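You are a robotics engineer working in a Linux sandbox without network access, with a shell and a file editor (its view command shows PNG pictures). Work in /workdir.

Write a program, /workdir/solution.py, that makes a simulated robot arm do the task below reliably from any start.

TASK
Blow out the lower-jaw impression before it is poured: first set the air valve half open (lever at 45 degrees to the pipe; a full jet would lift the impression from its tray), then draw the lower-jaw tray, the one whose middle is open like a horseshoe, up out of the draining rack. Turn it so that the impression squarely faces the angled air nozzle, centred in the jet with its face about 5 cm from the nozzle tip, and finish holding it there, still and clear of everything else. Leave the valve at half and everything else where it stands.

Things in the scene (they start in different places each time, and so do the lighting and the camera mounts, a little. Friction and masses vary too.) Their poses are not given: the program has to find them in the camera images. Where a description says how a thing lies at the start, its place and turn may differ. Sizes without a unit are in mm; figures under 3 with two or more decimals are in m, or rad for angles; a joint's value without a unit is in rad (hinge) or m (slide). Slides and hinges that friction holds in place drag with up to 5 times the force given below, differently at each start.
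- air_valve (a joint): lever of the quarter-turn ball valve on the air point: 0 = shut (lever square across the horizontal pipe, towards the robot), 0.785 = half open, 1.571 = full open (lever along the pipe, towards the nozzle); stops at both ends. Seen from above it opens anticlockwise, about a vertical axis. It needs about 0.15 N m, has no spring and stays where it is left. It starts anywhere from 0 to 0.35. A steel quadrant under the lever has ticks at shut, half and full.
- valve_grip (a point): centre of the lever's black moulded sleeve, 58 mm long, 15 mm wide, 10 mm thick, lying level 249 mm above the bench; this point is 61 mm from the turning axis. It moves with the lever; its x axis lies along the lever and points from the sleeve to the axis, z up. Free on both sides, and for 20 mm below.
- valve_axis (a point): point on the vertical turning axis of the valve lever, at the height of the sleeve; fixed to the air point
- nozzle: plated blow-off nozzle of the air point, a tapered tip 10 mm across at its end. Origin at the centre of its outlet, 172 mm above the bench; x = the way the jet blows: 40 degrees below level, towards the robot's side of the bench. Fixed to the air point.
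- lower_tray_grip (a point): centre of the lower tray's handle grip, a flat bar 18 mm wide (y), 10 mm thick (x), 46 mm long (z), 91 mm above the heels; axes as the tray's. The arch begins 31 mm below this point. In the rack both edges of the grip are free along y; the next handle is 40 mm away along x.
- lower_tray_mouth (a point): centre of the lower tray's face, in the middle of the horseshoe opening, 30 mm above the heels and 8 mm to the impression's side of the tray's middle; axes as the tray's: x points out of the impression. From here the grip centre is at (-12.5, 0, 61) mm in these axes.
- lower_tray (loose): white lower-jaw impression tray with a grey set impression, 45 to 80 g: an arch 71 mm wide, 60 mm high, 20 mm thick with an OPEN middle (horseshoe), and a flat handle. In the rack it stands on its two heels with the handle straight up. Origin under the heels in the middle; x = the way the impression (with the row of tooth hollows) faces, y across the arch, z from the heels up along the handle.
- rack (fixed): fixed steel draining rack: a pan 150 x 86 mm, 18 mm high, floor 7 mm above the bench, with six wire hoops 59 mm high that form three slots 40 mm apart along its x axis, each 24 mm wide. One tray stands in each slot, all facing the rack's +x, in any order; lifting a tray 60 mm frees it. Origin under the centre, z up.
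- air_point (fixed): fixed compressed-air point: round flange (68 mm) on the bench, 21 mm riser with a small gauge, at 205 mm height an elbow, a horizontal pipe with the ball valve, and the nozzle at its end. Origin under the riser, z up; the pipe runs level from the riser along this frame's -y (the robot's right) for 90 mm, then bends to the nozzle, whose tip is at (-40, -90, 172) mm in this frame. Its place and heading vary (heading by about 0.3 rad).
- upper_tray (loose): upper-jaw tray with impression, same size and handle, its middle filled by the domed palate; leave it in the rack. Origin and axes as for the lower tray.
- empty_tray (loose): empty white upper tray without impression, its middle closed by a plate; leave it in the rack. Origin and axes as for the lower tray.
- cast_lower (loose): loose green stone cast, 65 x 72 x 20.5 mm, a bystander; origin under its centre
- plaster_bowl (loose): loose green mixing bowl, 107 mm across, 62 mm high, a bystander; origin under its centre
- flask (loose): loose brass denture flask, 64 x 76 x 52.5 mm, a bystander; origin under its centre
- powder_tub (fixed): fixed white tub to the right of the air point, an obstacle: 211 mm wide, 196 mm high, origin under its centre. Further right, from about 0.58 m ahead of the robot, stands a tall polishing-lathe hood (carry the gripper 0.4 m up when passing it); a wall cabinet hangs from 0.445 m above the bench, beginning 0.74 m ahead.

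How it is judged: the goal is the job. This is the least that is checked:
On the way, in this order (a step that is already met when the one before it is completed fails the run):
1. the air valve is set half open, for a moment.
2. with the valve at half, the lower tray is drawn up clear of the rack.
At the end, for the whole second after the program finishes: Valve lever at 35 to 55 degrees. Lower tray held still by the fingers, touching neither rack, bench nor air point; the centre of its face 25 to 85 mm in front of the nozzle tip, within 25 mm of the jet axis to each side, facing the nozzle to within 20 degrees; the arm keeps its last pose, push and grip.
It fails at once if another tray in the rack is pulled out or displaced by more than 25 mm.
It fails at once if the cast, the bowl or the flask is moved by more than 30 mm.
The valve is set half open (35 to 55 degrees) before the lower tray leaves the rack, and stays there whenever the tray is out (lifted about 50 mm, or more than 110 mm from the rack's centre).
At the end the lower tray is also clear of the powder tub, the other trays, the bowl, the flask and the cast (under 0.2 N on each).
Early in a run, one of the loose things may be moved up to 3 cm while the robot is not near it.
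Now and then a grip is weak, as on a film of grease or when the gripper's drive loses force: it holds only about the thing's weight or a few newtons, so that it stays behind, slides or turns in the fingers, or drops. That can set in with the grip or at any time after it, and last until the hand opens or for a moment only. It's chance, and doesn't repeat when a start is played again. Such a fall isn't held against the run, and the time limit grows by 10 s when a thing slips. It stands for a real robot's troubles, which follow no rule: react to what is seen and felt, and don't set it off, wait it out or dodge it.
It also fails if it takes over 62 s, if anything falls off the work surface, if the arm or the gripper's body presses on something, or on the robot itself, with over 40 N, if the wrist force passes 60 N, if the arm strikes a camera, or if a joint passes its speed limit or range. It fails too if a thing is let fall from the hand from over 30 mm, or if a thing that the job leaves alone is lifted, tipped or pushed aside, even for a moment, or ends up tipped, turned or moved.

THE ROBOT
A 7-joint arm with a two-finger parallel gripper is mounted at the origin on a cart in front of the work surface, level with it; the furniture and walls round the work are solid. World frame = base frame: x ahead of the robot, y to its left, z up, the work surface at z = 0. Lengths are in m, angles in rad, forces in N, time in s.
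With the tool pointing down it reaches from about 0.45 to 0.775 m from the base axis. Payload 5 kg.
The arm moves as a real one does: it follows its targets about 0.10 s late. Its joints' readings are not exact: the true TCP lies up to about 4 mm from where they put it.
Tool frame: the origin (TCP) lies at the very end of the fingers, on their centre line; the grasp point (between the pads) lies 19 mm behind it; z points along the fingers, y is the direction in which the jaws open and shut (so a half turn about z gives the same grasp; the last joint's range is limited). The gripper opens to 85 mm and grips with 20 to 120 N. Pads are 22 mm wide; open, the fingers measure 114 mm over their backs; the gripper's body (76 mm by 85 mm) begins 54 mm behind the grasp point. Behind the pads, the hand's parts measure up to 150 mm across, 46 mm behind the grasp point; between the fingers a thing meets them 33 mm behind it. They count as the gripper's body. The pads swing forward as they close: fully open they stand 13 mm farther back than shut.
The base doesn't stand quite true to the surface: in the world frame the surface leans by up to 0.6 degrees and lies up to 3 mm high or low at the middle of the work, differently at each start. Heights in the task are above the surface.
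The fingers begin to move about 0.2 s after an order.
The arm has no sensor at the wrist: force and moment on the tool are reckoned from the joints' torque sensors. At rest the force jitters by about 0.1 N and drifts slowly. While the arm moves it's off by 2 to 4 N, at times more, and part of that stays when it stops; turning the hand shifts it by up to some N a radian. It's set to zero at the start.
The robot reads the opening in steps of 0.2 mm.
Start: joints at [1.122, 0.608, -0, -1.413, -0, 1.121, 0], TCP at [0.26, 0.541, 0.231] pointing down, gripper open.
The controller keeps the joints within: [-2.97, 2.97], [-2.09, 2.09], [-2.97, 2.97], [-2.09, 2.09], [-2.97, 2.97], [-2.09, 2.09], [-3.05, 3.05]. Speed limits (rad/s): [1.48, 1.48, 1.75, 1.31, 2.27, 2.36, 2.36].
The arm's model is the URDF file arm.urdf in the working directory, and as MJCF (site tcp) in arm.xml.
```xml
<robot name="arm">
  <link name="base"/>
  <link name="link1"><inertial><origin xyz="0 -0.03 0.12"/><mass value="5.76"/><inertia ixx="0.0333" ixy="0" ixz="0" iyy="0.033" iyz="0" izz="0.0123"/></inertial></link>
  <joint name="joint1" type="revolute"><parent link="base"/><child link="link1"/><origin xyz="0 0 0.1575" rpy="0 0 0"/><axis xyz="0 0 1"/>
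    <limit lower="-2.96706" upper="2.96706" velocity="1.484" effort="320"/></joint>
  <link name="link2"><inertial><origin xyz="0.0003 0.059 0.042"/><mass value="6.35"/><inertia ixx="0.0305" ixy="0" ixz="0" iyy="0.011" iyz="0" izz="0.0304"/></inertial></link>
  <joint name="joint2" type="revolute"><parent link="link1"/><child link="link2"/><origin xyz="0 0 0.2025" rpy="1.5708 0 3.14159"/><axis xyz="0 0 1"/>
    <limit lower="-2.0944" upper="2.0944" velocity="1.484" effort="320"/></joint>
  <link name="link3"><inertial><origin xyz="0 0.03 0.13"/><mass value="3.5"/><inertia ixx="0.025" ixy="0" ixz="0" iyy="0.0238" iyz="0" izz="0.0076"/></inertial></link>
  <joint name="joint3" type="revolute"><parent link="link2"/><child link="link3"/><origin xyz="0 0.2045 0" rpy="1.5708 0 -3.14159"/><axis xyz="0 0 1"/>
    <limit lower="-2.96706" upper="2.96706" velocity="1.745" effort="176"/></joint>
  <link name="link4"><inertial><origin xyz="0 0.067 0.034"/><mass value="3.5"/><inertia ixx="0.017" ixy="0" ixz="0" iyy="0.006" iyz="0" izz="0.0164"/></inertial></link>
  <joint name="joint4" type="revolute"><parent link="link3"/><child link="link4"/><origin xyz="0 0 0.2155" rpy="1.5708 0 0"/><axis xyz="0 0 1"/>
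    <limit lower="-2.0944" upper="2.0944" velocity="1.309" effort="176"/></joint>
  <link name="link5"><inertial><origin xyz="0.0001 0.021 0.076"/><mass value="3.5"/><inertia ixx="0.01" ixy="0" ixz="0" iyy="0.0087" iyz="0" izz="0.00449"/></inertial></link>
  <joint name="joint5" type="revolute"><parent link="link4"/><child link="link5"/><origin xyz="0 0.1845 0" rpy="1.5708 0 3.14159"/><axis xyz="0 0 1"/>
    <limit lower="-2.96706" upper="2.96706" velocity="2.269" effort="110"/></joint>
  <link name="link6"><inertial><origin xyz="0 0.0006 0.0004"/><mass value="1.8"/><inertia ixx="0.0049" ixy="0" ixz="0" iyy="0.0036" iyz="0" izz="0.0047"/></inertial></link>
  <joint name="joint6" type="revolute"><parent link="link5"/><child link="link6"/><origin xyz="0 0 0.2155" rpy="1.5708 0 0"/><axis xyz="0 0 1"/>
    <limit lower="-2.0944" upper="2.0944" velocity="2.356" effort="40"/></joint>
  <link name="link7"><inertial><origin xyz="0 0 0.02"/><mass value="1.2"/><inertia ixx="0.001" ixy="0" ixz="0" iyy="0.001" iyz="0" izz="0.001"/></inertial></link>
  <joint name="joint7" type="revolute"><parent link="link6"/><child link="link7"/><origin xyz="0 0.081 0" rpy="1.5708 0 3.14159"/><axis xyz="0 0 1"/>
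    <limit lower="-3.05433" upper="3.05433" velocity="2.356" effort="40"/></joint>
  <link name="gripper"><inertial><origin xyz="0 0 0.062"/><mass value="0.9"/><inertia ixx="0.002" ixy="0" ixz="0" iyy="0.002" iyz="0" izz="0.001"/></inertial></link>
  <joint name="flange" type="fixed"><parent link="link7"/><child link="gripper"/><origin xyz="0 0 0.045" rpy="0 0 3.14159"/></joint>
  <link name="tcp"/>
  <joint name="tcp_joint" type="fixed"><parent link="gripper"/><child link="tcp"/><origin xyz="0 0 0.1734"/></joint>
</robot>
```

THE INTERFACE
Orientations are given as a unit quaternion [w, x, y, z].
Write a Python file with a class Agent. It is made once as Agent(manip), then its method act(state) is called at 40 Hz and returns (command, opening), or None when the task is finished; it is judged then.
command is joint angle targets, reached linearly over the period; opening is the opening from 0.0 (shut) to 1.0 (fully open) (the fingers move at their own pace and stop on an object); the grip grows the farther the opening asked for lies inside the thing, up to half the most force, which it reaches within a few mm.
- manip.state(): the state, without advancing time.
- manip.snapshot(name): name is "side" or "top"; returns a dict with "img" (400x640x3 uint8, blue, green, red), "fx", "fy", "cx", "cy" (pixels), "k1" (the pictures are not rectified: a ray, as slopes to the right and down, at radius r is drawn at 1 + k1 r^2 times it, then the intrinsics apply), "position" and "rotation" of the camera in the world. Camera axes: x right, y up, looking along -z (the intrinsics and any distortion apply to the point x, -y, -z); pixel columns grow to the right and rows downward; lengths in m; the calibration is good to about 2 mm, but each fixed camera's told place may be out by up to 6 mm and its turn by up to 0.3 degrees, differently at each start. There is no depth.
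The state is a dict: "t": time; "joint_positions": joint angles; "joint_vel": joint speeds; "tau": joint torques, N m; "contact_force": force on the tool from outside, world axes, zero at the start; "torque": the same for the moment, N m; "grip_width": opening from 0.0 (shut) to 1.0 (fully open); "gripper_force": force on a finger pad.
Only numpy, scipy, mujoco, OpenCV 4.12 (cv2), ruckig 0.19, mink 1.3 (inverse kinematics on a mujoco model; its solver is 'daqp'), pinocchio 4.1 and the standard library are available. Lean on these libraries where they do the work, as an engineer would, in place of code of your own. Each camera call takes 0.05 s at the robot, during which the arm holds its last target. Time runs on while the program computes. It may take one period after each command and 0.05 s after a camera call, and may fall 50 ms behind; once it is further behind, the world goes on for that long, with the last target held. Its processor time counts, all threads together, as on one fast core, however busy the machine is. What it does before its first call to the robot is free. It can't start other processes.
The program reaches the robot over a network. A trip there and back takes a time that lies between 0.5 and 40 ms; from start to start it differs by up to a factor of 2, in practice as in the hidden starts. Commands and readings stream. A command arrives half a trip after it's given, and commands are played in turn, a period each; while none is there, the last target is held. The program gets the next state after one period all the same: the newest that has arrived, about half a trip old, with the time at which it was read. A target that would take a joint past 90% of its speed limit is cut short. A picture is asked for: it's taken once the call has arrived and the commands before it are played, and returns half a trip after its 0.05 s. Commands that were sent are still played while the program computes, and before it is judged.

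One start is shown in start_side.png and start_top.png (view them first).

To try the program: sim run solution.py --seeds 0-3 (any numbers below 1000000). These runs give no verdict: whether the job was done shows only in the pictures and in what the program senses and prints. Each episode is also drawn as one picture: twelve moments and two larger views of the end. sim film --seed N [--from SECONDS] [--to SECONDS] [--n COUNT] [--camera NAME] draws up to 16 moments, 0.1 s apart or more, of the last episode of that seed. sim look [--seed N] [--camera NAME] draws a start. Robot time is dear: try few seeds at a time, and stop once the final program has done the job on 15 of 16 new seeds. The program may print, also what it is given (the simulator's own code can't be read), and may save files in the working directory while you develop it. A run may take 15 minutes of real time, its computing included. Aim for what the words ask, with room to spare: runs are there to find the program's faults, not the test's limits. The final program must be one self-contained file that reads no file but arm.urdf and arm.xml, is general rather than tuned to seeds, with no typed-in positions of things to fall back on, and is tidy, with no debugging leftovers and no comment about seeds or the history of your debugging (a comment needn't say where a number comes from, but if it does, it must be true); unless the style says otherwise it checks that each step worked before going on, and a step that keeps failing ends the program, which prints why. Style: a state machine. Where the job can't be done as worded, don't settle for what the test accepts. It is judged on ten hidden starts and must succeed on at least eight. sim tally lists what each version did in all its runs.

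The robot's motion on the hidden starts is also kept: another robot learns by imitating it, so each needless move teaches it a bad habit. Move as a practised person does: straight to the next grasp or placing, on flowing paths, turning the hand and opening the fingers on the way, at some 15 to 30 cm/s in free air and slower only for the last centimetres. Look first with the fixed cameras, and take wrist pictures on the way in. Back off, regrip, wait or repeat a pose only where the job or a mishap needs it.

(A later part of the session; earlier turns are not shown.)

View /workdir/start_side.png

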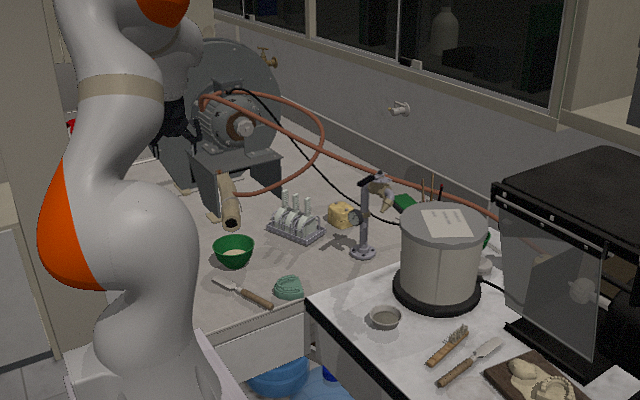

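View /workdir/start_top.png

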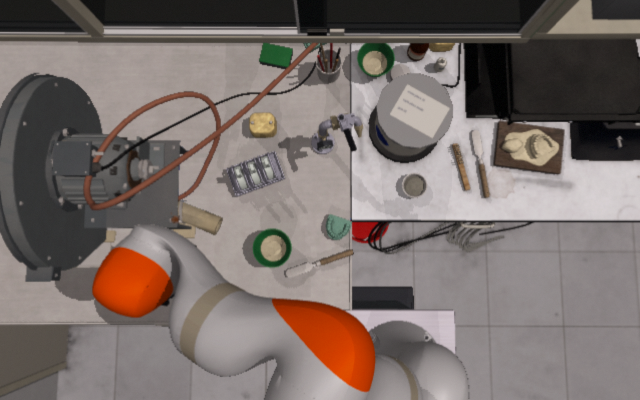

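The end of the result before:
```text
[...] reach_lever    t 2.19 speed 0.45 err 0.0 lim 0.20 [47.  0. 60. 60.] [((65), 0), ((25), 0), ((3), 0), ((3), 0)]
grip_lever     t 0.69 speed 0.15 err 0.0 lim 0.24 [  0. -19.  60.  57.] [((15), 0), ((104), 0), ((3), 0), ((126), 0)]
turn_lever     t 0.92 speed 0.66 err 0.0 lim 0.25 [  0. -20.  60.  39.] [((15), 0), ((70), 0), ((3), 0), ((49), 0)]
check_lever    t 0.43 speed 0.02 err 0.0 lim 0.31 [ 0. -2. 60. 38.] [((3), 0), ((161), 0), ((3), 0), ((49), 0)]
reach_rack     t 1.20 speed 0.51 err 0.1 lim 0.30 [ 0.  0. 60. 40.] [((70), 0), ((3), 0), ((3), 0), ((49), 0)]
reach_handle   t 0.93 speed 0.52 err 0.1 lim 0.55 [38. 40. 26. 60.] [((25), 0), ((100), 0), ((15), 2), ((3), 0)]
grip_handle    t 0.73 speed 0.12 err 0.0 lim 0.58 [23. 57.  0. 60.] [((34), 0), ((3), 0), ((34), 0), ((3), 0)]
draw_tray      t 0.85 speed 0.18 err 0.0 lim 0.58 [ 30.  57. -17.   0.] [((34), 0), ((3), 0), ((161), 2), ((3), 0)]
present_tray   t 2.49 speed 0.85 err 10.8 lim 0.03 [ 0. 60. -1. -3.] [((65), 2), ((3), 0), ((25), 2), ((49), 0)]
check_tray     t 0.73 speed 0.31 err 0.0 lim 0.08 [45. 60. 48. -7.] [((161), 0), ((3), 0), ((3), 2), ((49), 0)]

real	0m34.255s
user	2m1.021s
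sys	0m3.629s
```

```bash
cd /workdir && cat -n solution.py | sed -n 1,480p
```

```bash
cd /workdir && cat -n solution.py | sed -n 480,1100p
```

```bash
cd /workdir && ls -la . dev pics | head -150; cat dev/fake.py; cat dev/h.py; sim tally
```

```text
     1	"""Set the air valve half open, draw the lower-jaw tray from the rack and hold it in the jet.
     2	
     3	Things are located by ray casting simple models of them and fitting the result to the pictures of
     4	the two fixed cameras. Long computations are generators, so that they can run in slices while the
     5	arm moves. The robot's behaviour is the state machine in Agent, at the end of the file.
     6	
     7	Shapes are given in mm, everything else in m. Poses are 4 x 4 matrices.
     8	"""
     9	import itertools
    10	import time
    11	from collections import Counter, deque
    12	
    13	import cv2
    14	import mink
    15	import mujoco
    16	import numpy as np
    17	from scipy.ndimage import map_coordinates
    18	from scipy.optimize import nnls
    19	from scipy.spatial.transform import Rotation
    20	
    21	cv2.setNumThreads(1)
    22	
    23	MM = 1e-3
    24	PERIOD = 0.025
    25	UP = np.array([0.0, 0.0, 1.0])
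    26	
    27	
    28	def turn(axis, angle):
    29	    return Rotation.from_euler(axis, angle).as_matrix()
    30	
    31	
    32	def pose(position=(0, 0, 0), rotation=np.eye(3)):
    33	    return np.vstack([np.c_[rotation, position], (0, 0, 0, 1)])
    34	
    35	
    36	def moved(frame, offset):
    37	    return pose(frame[:3, 3] + offset, frame[:3, :3])
    38	
    39	
    40	def unit(vectors):
    41	    return vectors / np.linalg.norm(vectors, axis=-1, keepdims=True)
    42	
    43	
    44	def finish(job):
    45	    """Run a sliced computation to its end and return its result."""
    46	    try:
    47	        while True:
    48	            next(job)
    49	    except StopIteration as end:
    50	        return end.value
    51	
    52	
    53	# ------------------------------------------------------------------------------------ shapes
    54	
    55	JET_SLOPE = np.radians(40)
    56	JET = -np.array([np.cos(JET_SLOPE), 0, np.sin(JET_SLOPE)])  # these three: in the air point's frame
    57	NOZZLE_TIP = np.array([-40, -90, 172])
    58	VALVE_AXIS = np.array([0, -47.5, 249])
    59	SLOTS = (-40, 0, 40)  # in the rack's frame
    60	RACK_FLOOR = 7
    61	TRAY_GRIP = np.array([-4.5, 0, 91])  # these two: in the tray's frame
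    62	TRAY_MOUTH = np.array([8, 0, 30])
    63	ORDERS = list(itertools.permutations(('lower', 'upper', 'empty')))
    64	ALL_CLOSED = ('empty',) * 3
    65	
    66	# Blue, green and red reflectance, relative to a tray's white.
    67	COLOURS = {'white': (1, 1, 1), 'steel': (.8, .75, .75), 'wire': (.79, .75, .74),
    68	           'impression': (.79, .78, .715), 'brass': (.45, .65, .72), 'grey': (.4, .38, .36),
    69	           'black': (.16, .14, .13), 'bench': (.78, .79, .81)}
    70	MATERIAL = {name: index for index, name in enumerate(COLOURS)}
    71	REFLECTANCE = np.array(list(COLOURS.values()))
    72	LUMA = np.array([.114, .587, .299])
    73	
    74	
    75	def metres(values):
    76	    return ' '.join(f'{value * MM:.5f}' for value in np.ravel(values))
    77	
    78	
    79	def geom(material, kind, attributes):
    80	    return f'<geom type="{kind}" user="{MATERIAL[material]}" {attributes}/>'
    81	
    82	
    83	def box(material, centre, size, roll=0, yaw=0):
    84	    return geom(material, 'box',
    85	                f'pos="{metres(centre)}" size="{metres(np.divide(size, 2))}" euler="{roll} 0 {yaw}"')
    86	
    87	
    88	def rod(material, start, end, radius, kind='cylinder'):
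    89	    return geom(material, kind, f'fromto="{metres([start, end])}" size="{metres(radius)}"')
    90	
    91	
    92	def tube(material, points, radius):
    93	    return ''.join(rod(material, a, b, radius, 'capsule') for a, b in itertools.pairwise(points))
    94	
    95	
    96	def link(material, start, end, width, thickness):
    97	    """A flat bar between two points of the y-z plane; its width lies along x."""
    98	    span = np.subtract(end, start)
    99	    return box(material, start + span / 2, (width, thickness, np.linalg.norm(span)),
   100	               roll=np.degrees(np.arctan2(-span[1], span[2])))
   101	
   102	
   103	def body(parts, frame=pose(), joints=''):
   104	    """Joints are letters: x, y, z slide along that axis, X, Y, Z turn about it."""
   105	    axes = {'x': '1 0 0', 'y': '0 1 0', 'z': '0 0 1'}
   106	    joints = ''.join(f'<joint type="{"slide" if j.islower() else "hinge"}" axis="{axes[j.lower()]}"/>'
   107	                     for j in joints)
   108	    x_and_y = ' '.join(map(str, frame[:3, :2].T.ravel()))
   109	    return f'<body pos="{metres(frame[:3, 3] / MM)}" xyaxes="{x_and_y}">{joints}{parts}</body>'
   110	
   111	
   112	def loft(name, rings):
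   113	    """A closed mesh through a sequence of equally long rings of points."""
   114	    count, size = np.shape(rings)[:2]
   115	    faces = []
   116	    for i, j in itertools.product(range(count - 1), range(size)):
   117	        a, b = i * size + j, i * size + (j + 1) % size
   118	        faces += [a, b + size, b, a, a + size, b + size]
   119	    last = (count - 1) * size
   120	    for j in range(1, size - 1):
   121	        faces += [0, j, j + 1, last, last + j + 1, last + j]
   122	    return (f'<mesh name="{name}" inertia="shell" vertex="{metres(rings)}" '
   123	            f'face="{" ".join(map(str, faces))}"/>')
   124	
   125	
   126	def tray_meshes():
   127	    t = np.linspace(0, np.pi, 13)
   128	    line = np.vstack([(26.7, 0), np.c_[25.5 * np.cos(t), 22 + 30.2 * np.sin(t)], (-26.7, 0)])
   129	    outward = np.vstack([(1, 0), unit(np.c_[30.2 * np.cos(t), 25.5 * np.sin(t)]), (-1, 0)])
   130	    section = ((10, -8), (-5.3, -8.1), (-8.6, -6.7), (-10, -3.4), (-10, 5.3), (-9, 7.6), (-6.7, 8.6), (10, 8))
   131	    vault = ((-8, -21, 36), (-6, -12, 46), (-4.7, -3.6, 48), (-4.7, 3.6, 48), (-6, 12, 46), (-8, 21, 36))
   132	    return (loft('arch', [[(x, *(c + w * n)) for x, w in section] for c, n in zip(line, outward)])
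   133	            + loft('plate', [[(x, *c) for c in line] for x in (-6, -8.5)])
   134	            + loft('palate', [[(0, y, 0), (0, y, z), (x, y, z), (x, y, 0)] for x, y, z in vault]))
   135	
   136	
   137	MESHES = tray_meshes()
   138	
   139	
   140	def tray_shape(kind):
   141	    """From behind, the empty tray is flat and the upper one hollow, with a strip of impression showing."""
   142	    middle = {'lower': '',
   143	              'empty': geom('white', 'mesh', 'mesh="plate"'),
   144	              'upper': geom('white', 'mesh', 'mesh="palate"') + box('impression', (-4.7, 0, 22.5), (.4, 7.2, 45))}
   145	    handle = box('white', TRAY_GRIP, (10, 15.4, 45.5)) + box('white', (-4.5, 0, 63), (6, 12, 12))
   146	    return geom('white', 'mesh', 'mesh="arch"') + middle[kind] + handle
   147	
   148	
   149	def rack_shape(order):
   150	    """Joints: the rack's x, y and heading, then each tray's play along x and y."""
   151	    parts = box('steel', (0, 0, 4.5), (148.2, 83, 5))
   152	    half = [(37.1, 7), (37.1, 45), (33.3, 54.2), (24.1, 58)]
   153	    hoop = half + [(-y, z) for y, z in half[::-1]]
   154	    for s in (1, -1):
   155	        parts += box('steel', (s * 73.6, 0, 10), (1, 83, 16)) + box('steel', (0, s * 41, 10), (148.2, 1, 16))
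   156	        parts += tube('wire', [(s * 74.1, -s * 41.5, 18), (s * 74.1, s * 41.5, 18), (-s * 74.1, s * 41.5, 18)], 1.5)
   157	        parts += rod('wire', (-54, s * 37.1, 37), (54, s * 37.1, 37), 1.9)
   158	        parts += ''.join(tube('wire', [(x + s * 14.2, y, z) for y, z in hoop], 1.9) for x in SLOTS)
   159	    for kind, x in zip(order, SLOTS):
   160	        parts += body(tray_shape(kind), pose((x * MM, 0, RACK_FLOOR * MM)), 'xy')
   161	    return body(parts, joints='xyZ')
   162	
   163	
   164	def air_point_shape():
   165	    """Joints: x, y, heading and the lever's angle."""
   166	    y = VALVE_AXIS[1]
   167	    parts = rod('steel', (0, 0, 0), (0, 0, 8), 34) + rod('steel', (0, 0, 0), (0, 0, 20), 17)
   168	    parts += ''.join(rod('grey', (a, b, 0), (a, b, 11), 4) for a in (-18, 18) for b in (-18, 18))
   169	    parts += tube('steel', [(0, 0, 10), (0, 0, 185), (0, -6.5, 198.5), (0, -20, 205)], 10.5)
   170	    parts += tube('steel', [(0, -70, 205), (0, -78.5, 205), (-5, -87, 201.5), NOZZLE_TIP - 36 * JET], 9.2)
   171	    parts += rod('brass', (0, 0, 113), (0, 0, 125), 13.6) + rod('brass', (0, 0, 119), (-25, 0, 119), 5)
   172	    parts += rod('grey', (-24.5, 0, 119), (-40.5, 0, 119), 20.3) + rod('steel', (-30, 0, 119), (-41, 0, 119), 17.3)
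   173	    for start, end, radius in ((-23.5, -35.5, 17.4), (-35.5, -58.5, 15), (-58.5, -70.5, 17.4)):
   174	        parts += rod('brass', (0, start, 205), (0, end, 205), radius)
   175	    for start, end, radius in ((0, 12, 6), (12, 23.5, 8.5), (23.5, 35, 11.3)):
   176	        parts += rod('brass', NOZZLE_TIP - start * JET, NOZZLE_TIP - end * JET, radius)
   177	    parts += rod('brass', (0, y, 205), (0, y, 239), 8)
   178	    for yaw in (0, 30, 60, 90):
   179	        parts += box('steel', turn('z', np.radians(yaw)) @ (-17, 0, 236) + (0, y, 0), (34, 18, 2), yaw=yaw)
   180	    lever = box('black', (-61, 0, 0), (58, 15, 5)) + box('black', (-61, 0, 0), (56, 10, 10))
   181	    lever += box('steel', (-16, 0, -7), (34, 13, 3)) + rod('steel', (0, 0, -8.5), (0, 0, -5.5), 10)
   182	    lever += rod('grey', (0, 0, -7), (0, 0, 2), 5.5)
   183	    return body(parts + body(lever, pose(VALVE_AXIS * MM), 'Z'), joints='xyZ')
   184	
   185	
   186	def hand_shape(opening):
   187	    """The gripper in the tool frame, with its finger linkage at the given opening."""
   188	    half = opening / 2
   189	    swing = np.arcsin((half - 5.7) / 57.5)
   190	    hinge = np.array([0, half + 7.5, 57.5 * np.cos(swing) - 101.7])
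   191	    elbow, crank = hinge + (0, 18, -6.5), np.array([0, 30.6, -107.7])
   192	    knuckle = crank + 32 * np.array([0, np.sin(swing + 1), np.cos(swing + 1)])
   193	    finger = box('black', hinge + (0, -6.7, 26), (22, 1.6, 37.5)) + box('grey', hinge + (0, -3.5, 26), (22, 5, 37.5))
   194	    finger += box('black', hinge + (0, 2, 20), (14.5, 6, 38)) + rod('black', hinge - (14, 0, 0), hinge + (14, 0, 0), 6)
   195	    finger += link('black', (0, 13.2, -101.7), hinge, 32, 11) + link('black', hinge, elbow + (0, 4, -1.5), 22, 12)
   196	    finger += link('black', elbow, knuckle, 26, 11) + link('grey', crank, knuckle, 12, 12)
   197	    palm = rod('steel', (0, 0, -185), (0, 0, -170), 44) + rod('black', (0, 0, -170), (0, 0, -114), 37.5)
   198	    palm += ''.join(box('black', (0, 0, z), (28, width, 20)) for z, width in ((-107, 78), (-95, 60), (-83, 42)))
   199	    return palm + finger + body(finger, pose(rotation=turn('z', np.pi)))
   200	
   201	
   202	# ------------------------------------------------------------------------------------ rendering and fitting
   203	
   204	class Picture:
   205	    """The mean of some snapshots from one camera, with the calibration that came with them."""
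   206	
   207	    def __init__(self, camera, shots):
   208	        shot = shots[0]
   209	        self.image = np.mean([s['img'] for s in shots], axis=0, dtype=np.float32)
   210	        self.sharpened = camera == 'side'
   211	        self.focal = np.array([shot['fx'], shot['fy']])
   212	        self.centre = np.array([shot['cx'], shot['cy']])
   213	        self.k1 = shot['k1']
   214	        self.position = np.array(shot['position'])
   215	        self.axes = Rotation.from_quat(shot['rotation'], scalar_first=True).as_matrix() * (1, -1, -1)
   216	
   217	    def project(self, points):
   218	        local = (points - self.position) @ self.axes
   219	        slope = local[..., :2] / local[..., 2:]
   220	        return self.centre + self.focal * slope * (1 + self.k1 * (slope ** 2).sum(-1, keepdims=True))
   221	
   222	    def rays(self, pixels):
   223	        slope = drawn = (pixels - self.centre) / self.focal
   224	        for _ in range(3):
   225	            slope = drawn / (1 + self.k1 * (slope ** 2).sum(-1, keepdims=True))
   226	        return unit(np.c_[slope, np.ones(len(slope))] @ self.axes.T)
   227	
   228	    def pixels_per_metre(self, point):
   229	        """3 x 2: how the point's image moves as the point does."""
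   230	        return (self.project(point + MM * np.eye(3)) - self.project(point)) / MM
   231	
   232	
   233	class Model:
   234	    """Shapes that rays can be cast at; q holds their joints' values."""
   235	
   236	    def __init__(self, bodies, q=0):
   237	        self.m = mujoco.MjModel.from_xml_string(
   238	            '<mujoco><size nuser_geom="1"/><default><geom contype="0" conaffinity="0"/></default>'
   239	            f'<asset>{MESHES}</asset><worldbody>{bodies}</worldbody></mujoco>')
   240	        self.d = mujoco.MjData(self.m)
   241	        self.moved_by = np.zeros((self.m.nbody, self.m.njnt), bool)
   242	        for b in range(1, self.m.nbody):
   243	            self.moved_by[b] = self.moved_by[self.m.body_parentid[b]] | (self.m.jnt_bodyid == b)
   244	        self.q = q
   245	
   246	    @property
   247	    def q(self):
   248	        return self.d.qpos.copy()
   249	
   250	    @q.setter
   251	    def q(self, values):
   252	        self.d.qpos[:] = values
   253	        mujoco.mj_kinematics(self.m, self.d)
   254	        mujoco.mj_comPos(self.m, self.d)
   255	
   256	    def frame(self, index):
   257	        """The pose of a body; they are numbered from 1 in the order of their opening tags."""
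   258	        return pose(self.d.xpos[index], self.d.xmat[index].reshape(3, 3))
   259	
   260	    def corners(self):
   261	        bounds = self.m.geom_aabb[:, None]
   262	        local = bounds[..., :3] + bounds[..., 3:] * list(itertools.product((-1, 1), repeat=3))
   263	        turned = local @ self.d.geom_xmat.reshape(-1, 3, 3).transpose(0, 2, 1)
   264	        return (self.d.geom_xpos[:, None] + turned).reshape(-1, 3)
   265	
   266	    def cast(self, eye, rays):
   267	        n = len(rays)
   268	        geoms, distances, normals = np.empty(n, np.int32), np.empty(n), np.empty(3 * n)
   269	        mujoco.mj_multiRay(self.m, self.d, eye, rays.ravel(), None, True, -1, geoms, distances, normals, n, 10)
   270	        return geoms, distances, normals.reshape(n, 3)
   271	
   272	    def velocities(self, points, geoms):
   273	        """Points x joints x 3: how points on the given geoms move with each joint."""
   274	        slides = (self.m.jnt_type == mujoco.mjtJoint.mjJNT_SLIDE)[:, None]
   275	        motion = np.where(slides, self.d.xaxis, np.cross(self.d.xaxis, points[:, None] - self.d.xanchor))
   276	        return motion * self.moved_by[self.m.geom_bodyid[geoms]][..., None]
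   277	
   278	
   279	class Shadows:
   280	    """Shadow maps of a model, in its own frame. A light's direction is given by its slopes (x/z, y/z)."""
   281	    CELL, SIZE, BIAS = 1.5 * MM, 260, 2 * MM
   282	    SLOPES = [s for s in itertools.product(np.arange(-10, 11) / 8, repeat=2) if np.hypot(*s) < 1.3]
   283	
   284	    def __init__(self, model):
   285	        grid = np.mgrid[-.1:.1:.9 * MM, -.1:.1:.9 * MM].reshape(2, -1).T
   286	        points = []
   287	        for direction in [(0, .01, 1), *itertools.product((-1, 1), (-.7, .7), (.7,))]:
   288	            eye = 2 * unit(np.array(direction))
   289	            rays = unit(.05 * UP - eye + grid @ np.linalg.svd(eye[None])[2][1:])
   290	            geoms, distances, _ = model.cast(eye, rays)
   291	            points.append((eye + rays * distances[:, None])[geoms >= 0])
   292	        points = np.vstack(points)
   293	        points = points[np.unique(np.round(points / MM), axis=0, return_index=True)[1]]
   294	        self.points = points[np.argsort(points[:, 2])].T.astype(np.float32)
   295	        self.maps = {}
   296	
   297	    def cells(self, points, slope):
   298	        i, j = (((points[k] - float(slope[k]) * points[2]) / self.CELL + (self.SIZE + 1) / 2)
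   299	                .astype(np.int32).clip(0, self.SIZE - 1) for k in (0, 1))
   300	        return i * self.SIZE + j
   301	
   302	    def heights(self, slope):
   303	        if slope not in self.maps:
   304	            self.maps[slope] = np.full(self.SIZE ** 2, -1, np.float32)
   305	            self.maps[slope][self.cells(self.points, slope)] = self.points[2]
   306	        return self.maps[slope]
   307	
   308	    def light(self, points, normals, slope):
   309	        """How much of that light falls on surface points (3 x n)."""
   310	        facing = np.maximum(unit(np.float32([*slope, 1])) @ normals, 0)
   311	        lifted = points + self.BIAS * normals
   312	        return facing * (self.heights(slope)[self.cells(lifted, slope)] < lifted[2] + self.BIAS)
   313	
   314	
   315	def blurred(image, sigma):
   316	    return cv2.GaussianBlur(image, (0, 0), sigma)
   317	
   318	
   319	def detail(image):
   320	    """What is left of an image without its broad patches of light and shade."""
   321	    return image - blurred(image, 2)
   322	
   323	
   324	def tint(image, sigma):
   325	    """Blue and red, less the brightness."""
   326	    return blurred(image[..., ::2] - (image @ LUMA)[..., None], sigma)
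   327	
   328	
   329	class View:
   330	    """A window of a picture round some points, and a model's likeness in it.
   331	
   332	    shift is how far the picture lies, in pixels, from where the told calibration puts it. With
   333	    shadows and lights set, the bench is drawn too; otherwise the background is filled in from round
   334	    the model, on top of an earlier picture of the same place if one is given.
   335	    """
   336	    BORDER = 12
   337	
   338	    def __init__(self, picture, points, shift=(0, 0), margin=5, samples=2, earlier=None):
   339	        self.picture, self.samples, self.shift = picture, samples, np.array(shift, float)
   340	        outline = picture.project(points) + self.shift
   341	        limit = np.subtract(picture.image.shape[1::-1], self.BORDER)
   342	        self.low = np.clip(outline.min(0) - margin, self.BORDER, limit - 8).astype(int)
   343	        self.high = np.clip(outline.max(0) + margin + 1, self.low + 8, limit).astype(int)
   344	        self.image = self.crop(picture)
   345	        self.behind = self.crop(earlier) if earlier else np.zeros_like(self.image)
   346	        self.ray_shape = tuple((self.high - self.low)[::-1] * samples)
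   347	        grid = np.indices(self.ray_shape)[::-1].reshape(2, -1).T
   348	        self.rays = picture.rays(self.low + (grid + .5) / samples - .5)
   349	        self.gaze, *beside = picture.rays((self.low + self.high) / 2 + np.array([[0, 0], [1, 0], [0, 1]]))
   350	        self.ray_step = beside - self.gaze
   351	        self.shadows, self.lights = None, []
   352	
   353	    def crop(self, picture, border=0):
   354	        (left, upper), (right, lower) = self.low - border, self.high + border
   355	        return picture.image[upper:lower, left:right]
   356	
   357	    def develop(self, values):
   358	        """Turn values per ray into values per pixel, with the camera's blur and sharpening."""
   359	        values, n = values.astype(np.float32).reshape(*self.ray_shape, -1), self.samples
   360	        values = sum(values[i::n, j::n] for i in range(n) for j in range(n)) / n ** 2
   361	        image = cv2.GaussianBlur(values, (5, 5), .6)
   362	        if self.picture.sharpened:
   363	            image += .6 * (image - cv2.GaussianBlur(image, (7, 7), 1.2))
   364	        return image.reshape(values.shape)
   365	
   366	    def trace(self, model):
   367	        """Find what each ray meets; those that miss the model end on the bench."""
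   368	        eye, rays = self.picture.position, self.rays - self.shift @ self.ray_step
   369	        parts = []
   370	        for chunk in np.array_split(rays, len(rays) // 4000 + 1):
   371	            parts.append(model.cast(eye, chunk))
   372	            yield
   373	        self.geoms, distances, self.normals = map(np.concatenate, zip(*parts))
   374	        hit = self.geoms >= 0
   375	        self.depth = np.where(hit, distances, -eye[2] / rays[:, 2])
   376	        self.normals[~hit] = UP
   377	        self.points = eye + rays * self.depth[:, None]
   378	        self.material = np.where(hit, model.m.geom_user[self.geoms, 0], MATERIAL['bench']).astype(int)
   379	        self.cover = self.develop(hit)[..., 0]
   380	        if self.shadows:
   381	            own = model.frame(1)
   382	            self.own_normals = (own[:3, :3].T @ self.normals.T).astype(np.float32)
   383	            self.own_points = (own[:3, :3].T @ (self.points - own[:3, 3]).T).astype(np.float32)
   384	        yield
   385	
   386	    def near(self, pixels):
   387	        return cv2.dilate((self.cover > .2).astype(np.uint8), np.ones((2 * pixels + 1,) * 2, np.uint8)) > 0
   388	
   389	    def layers(self, materials):
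   390	        """Rows x columns x materials x lights: each material's image under each light.
   391	
   392	        The lights are ambient, from the camera, from above, and those that cast shadows.
   393	        """
   394	        lights = [np.ones(len(self.rays)), -self.normals @ self.gaze, np.maximum(self.normals[:, 2], 0)]
   395	        lights += [self.shadows.light(self.own_points, self.own_normals, slope) for slope in self.lights]
   396	        lights = np.stack(lights, 1).astype(np.float32)
   397	        return np.stack([self.develop(lights * (self.material == k)[:, None]) for k in materials], 2)
   398	
   399	    def surroundings(self, image):
   400	        """The image as it is away from the model, continued up to the model's outline."""
   401	        clear = cv2.erode((np.abs(self.cover) < .03).astype(np.float32), np.ones((3, 3), np.uint8))
   402	        known = np.dstack([image * clear[..., None], clear])
   403	        spread = blurred(known, 1.2) + .01 * blurred(known, 4)
   404	        return spread[..., :3] / (spread[..., 3:] + 1e-6)
   405	
   406	    def paint(self):
   407	        """Fit the lights' colours to the picture, and draw the traced model under them."""
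   408	        materials = np.union1d(self.material, MATERIAL['bench'])
   409	        layers, uncovered = self.layers(materials), 1 - self.cover[..., None]
   410	        if self.shadows:
   411	            use, self.background = self.near(4), 0
   412	        else:
   413	            use, self.background = self.cover > .3, self.behind + self.surroundings(self.image - self.behind)
   414	            layers[:, :, -1] = 0
   415	        seen = (self.image - uncovered * self.background)[use]
   416	        flat = layers[use].reshape(len(seen), np.prod(layers.shape[2:]))
   417	        mixes = np.kron(REFLECTANCE[materials].T[..., None], np.eye(layers.shape[3]))
   418	        weights = np.ones(len(seen), np.float32)
   419	        self.lamps = np.empty((layers.shape[3], 3))
   420	        for _ in range(2):
   421	            normal, right = (flat.T * weights) @ flat, (flat.T * weights) @ seen
   422	            for channel, mix in enumerate(mixes):
   423	                root = np.linalg.cholesky(mix.T @ normal @ mix + 1e-3 * np.eye(mix.shape[1]))
   424	                self.lamps[:, channel] = nnls(root.T, np.linalg.solve(root, mix.T @ right[:, channel]))[0]
   425	            # Each material may depart a little from the shared lighting (gloss, saturation).
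   426	            self.colours = REFLECTANCE[:, None] * self.lamps
   427	            colours = self.colours[materials].reshape(-1, 3)
   428	            colours += np.linalg.solve(normal + 10 * np.eye(len(normal)), right - normal @ colours)
   429	            weights = 1 / (1 + ((seen - flat @ colours) ** 2).mean(1) / 15 ** 2)
   430	        self.colours[materials] = colours.reshape(len(materials), -1, 3)
   431	        drawn = (layers.reshape(*self.cover.shape, -1) @ colours).astype(np.float32)
   432	        if self.shadows:
   433	            self.background = self.surroundings(self.image - drawn)
   434	        self.likeness = drawn + uncovered * self.background
   435	
   436	    def explained(self):
   437	        """The share of the picture's contrast round the model that its likeness accounts for."""
   438	        use = self.near(1)
   439	        seen = self.image[use]
   440	        return 1 - np.abs(seen - self.likeness[use]).mean() / np.abs(seen - np.median(seen, axis=0)).mean()
   441	
   442	    def flow(self, model, use):
   443	        """Pixels x joints x 2: how the nearest surface round each used pixel moves in the image."""
   444	        depth = np.where(self.geoms >= 0, self.depth, np.inf)
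   445	        around = np.arange(-self.samples, 2 * self.samples)
   446	        rows, columns = (np.clip(index[:, None] * self.samples + around, 0, size - 1)
   447	                         for index, size in zip(np.nonzero(use), self.ray_shape))
   448	        index = (rows[:, :, None] * self.ray_shape[1] + columns[:, None]).reshape(len(rows), -1)
   449	        index = index[np.arange(len(index)), depth[index].argmin(1)]
   450	        scale = self.picture.pixels_per_metre(np.median(self.points[index], axis=0))
   451	        return model.velocities(self.points[index], self.geoms[index]) @ scale
   452	
   453	    def match(self, model, reach):
   454	        """How well the model's detail matches the picture's, for each further shift (u, v) within reach."""
   455	        yield from self.trace(model)
   456	        use = self.near(2)
   457	        plain = REFLECTANCE[self.material, 1] * (self.geoms >= 0)
   458	        lit, steel = plain * np.maximum(self.normals[:, 2], 0), self.material == MATERIAL['steel']
   459	        parts = detail(self.develop(np.c_[plain, lit * steel, lit * ~steel, self.geoms < 0]))[use]
   460	        parts -= parts.mean(0)
   461	        seen = detail(self.crop(self.picture, reach).mean(2))
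   462	        windows = np.lib.stride_tricks.sliding_window_view(seen, use.shape)[..., use]
   463	        windows = windows - windows.mean(-1, keepdims=True)
   464	        gains = np.maximum(windows @ np.linalg.pinv(parts).T, (0, 0, 0, -np.inf))
   465	        accounted = (gains * (2 * windows @ parts - gains @ (parts.T @ parts))).sum(-1)
   466	        return (accounted / ((windows ** 2).sum(-1) + 1)).T
   467	
   468	    def register(self, model, reach):
   469	        """Take up the best matching shift within reach, and return its score."""
   470	        scores = yield from self.match(model, reach)
   471	        self.shift += np.subtract(np.unravel_index(scores.argmax(), scores.shape), reach)
   472	        return scores.max()
   473	
   474	
   475	def fit(model, views, spreads, blurs, shifts=0, shift_spread=1.5, expected=None):
   476	    """Move the model's joints and the views' shifts until the likenesses match the pictures.
   477	
   478	    The joints are held near expected (by default their present values) and the shifts near shifts,
   479	    within the given spreads. Each entry of blurs is one Gauss-Newton step. Returns the quality of
   480	    the worst view.
```

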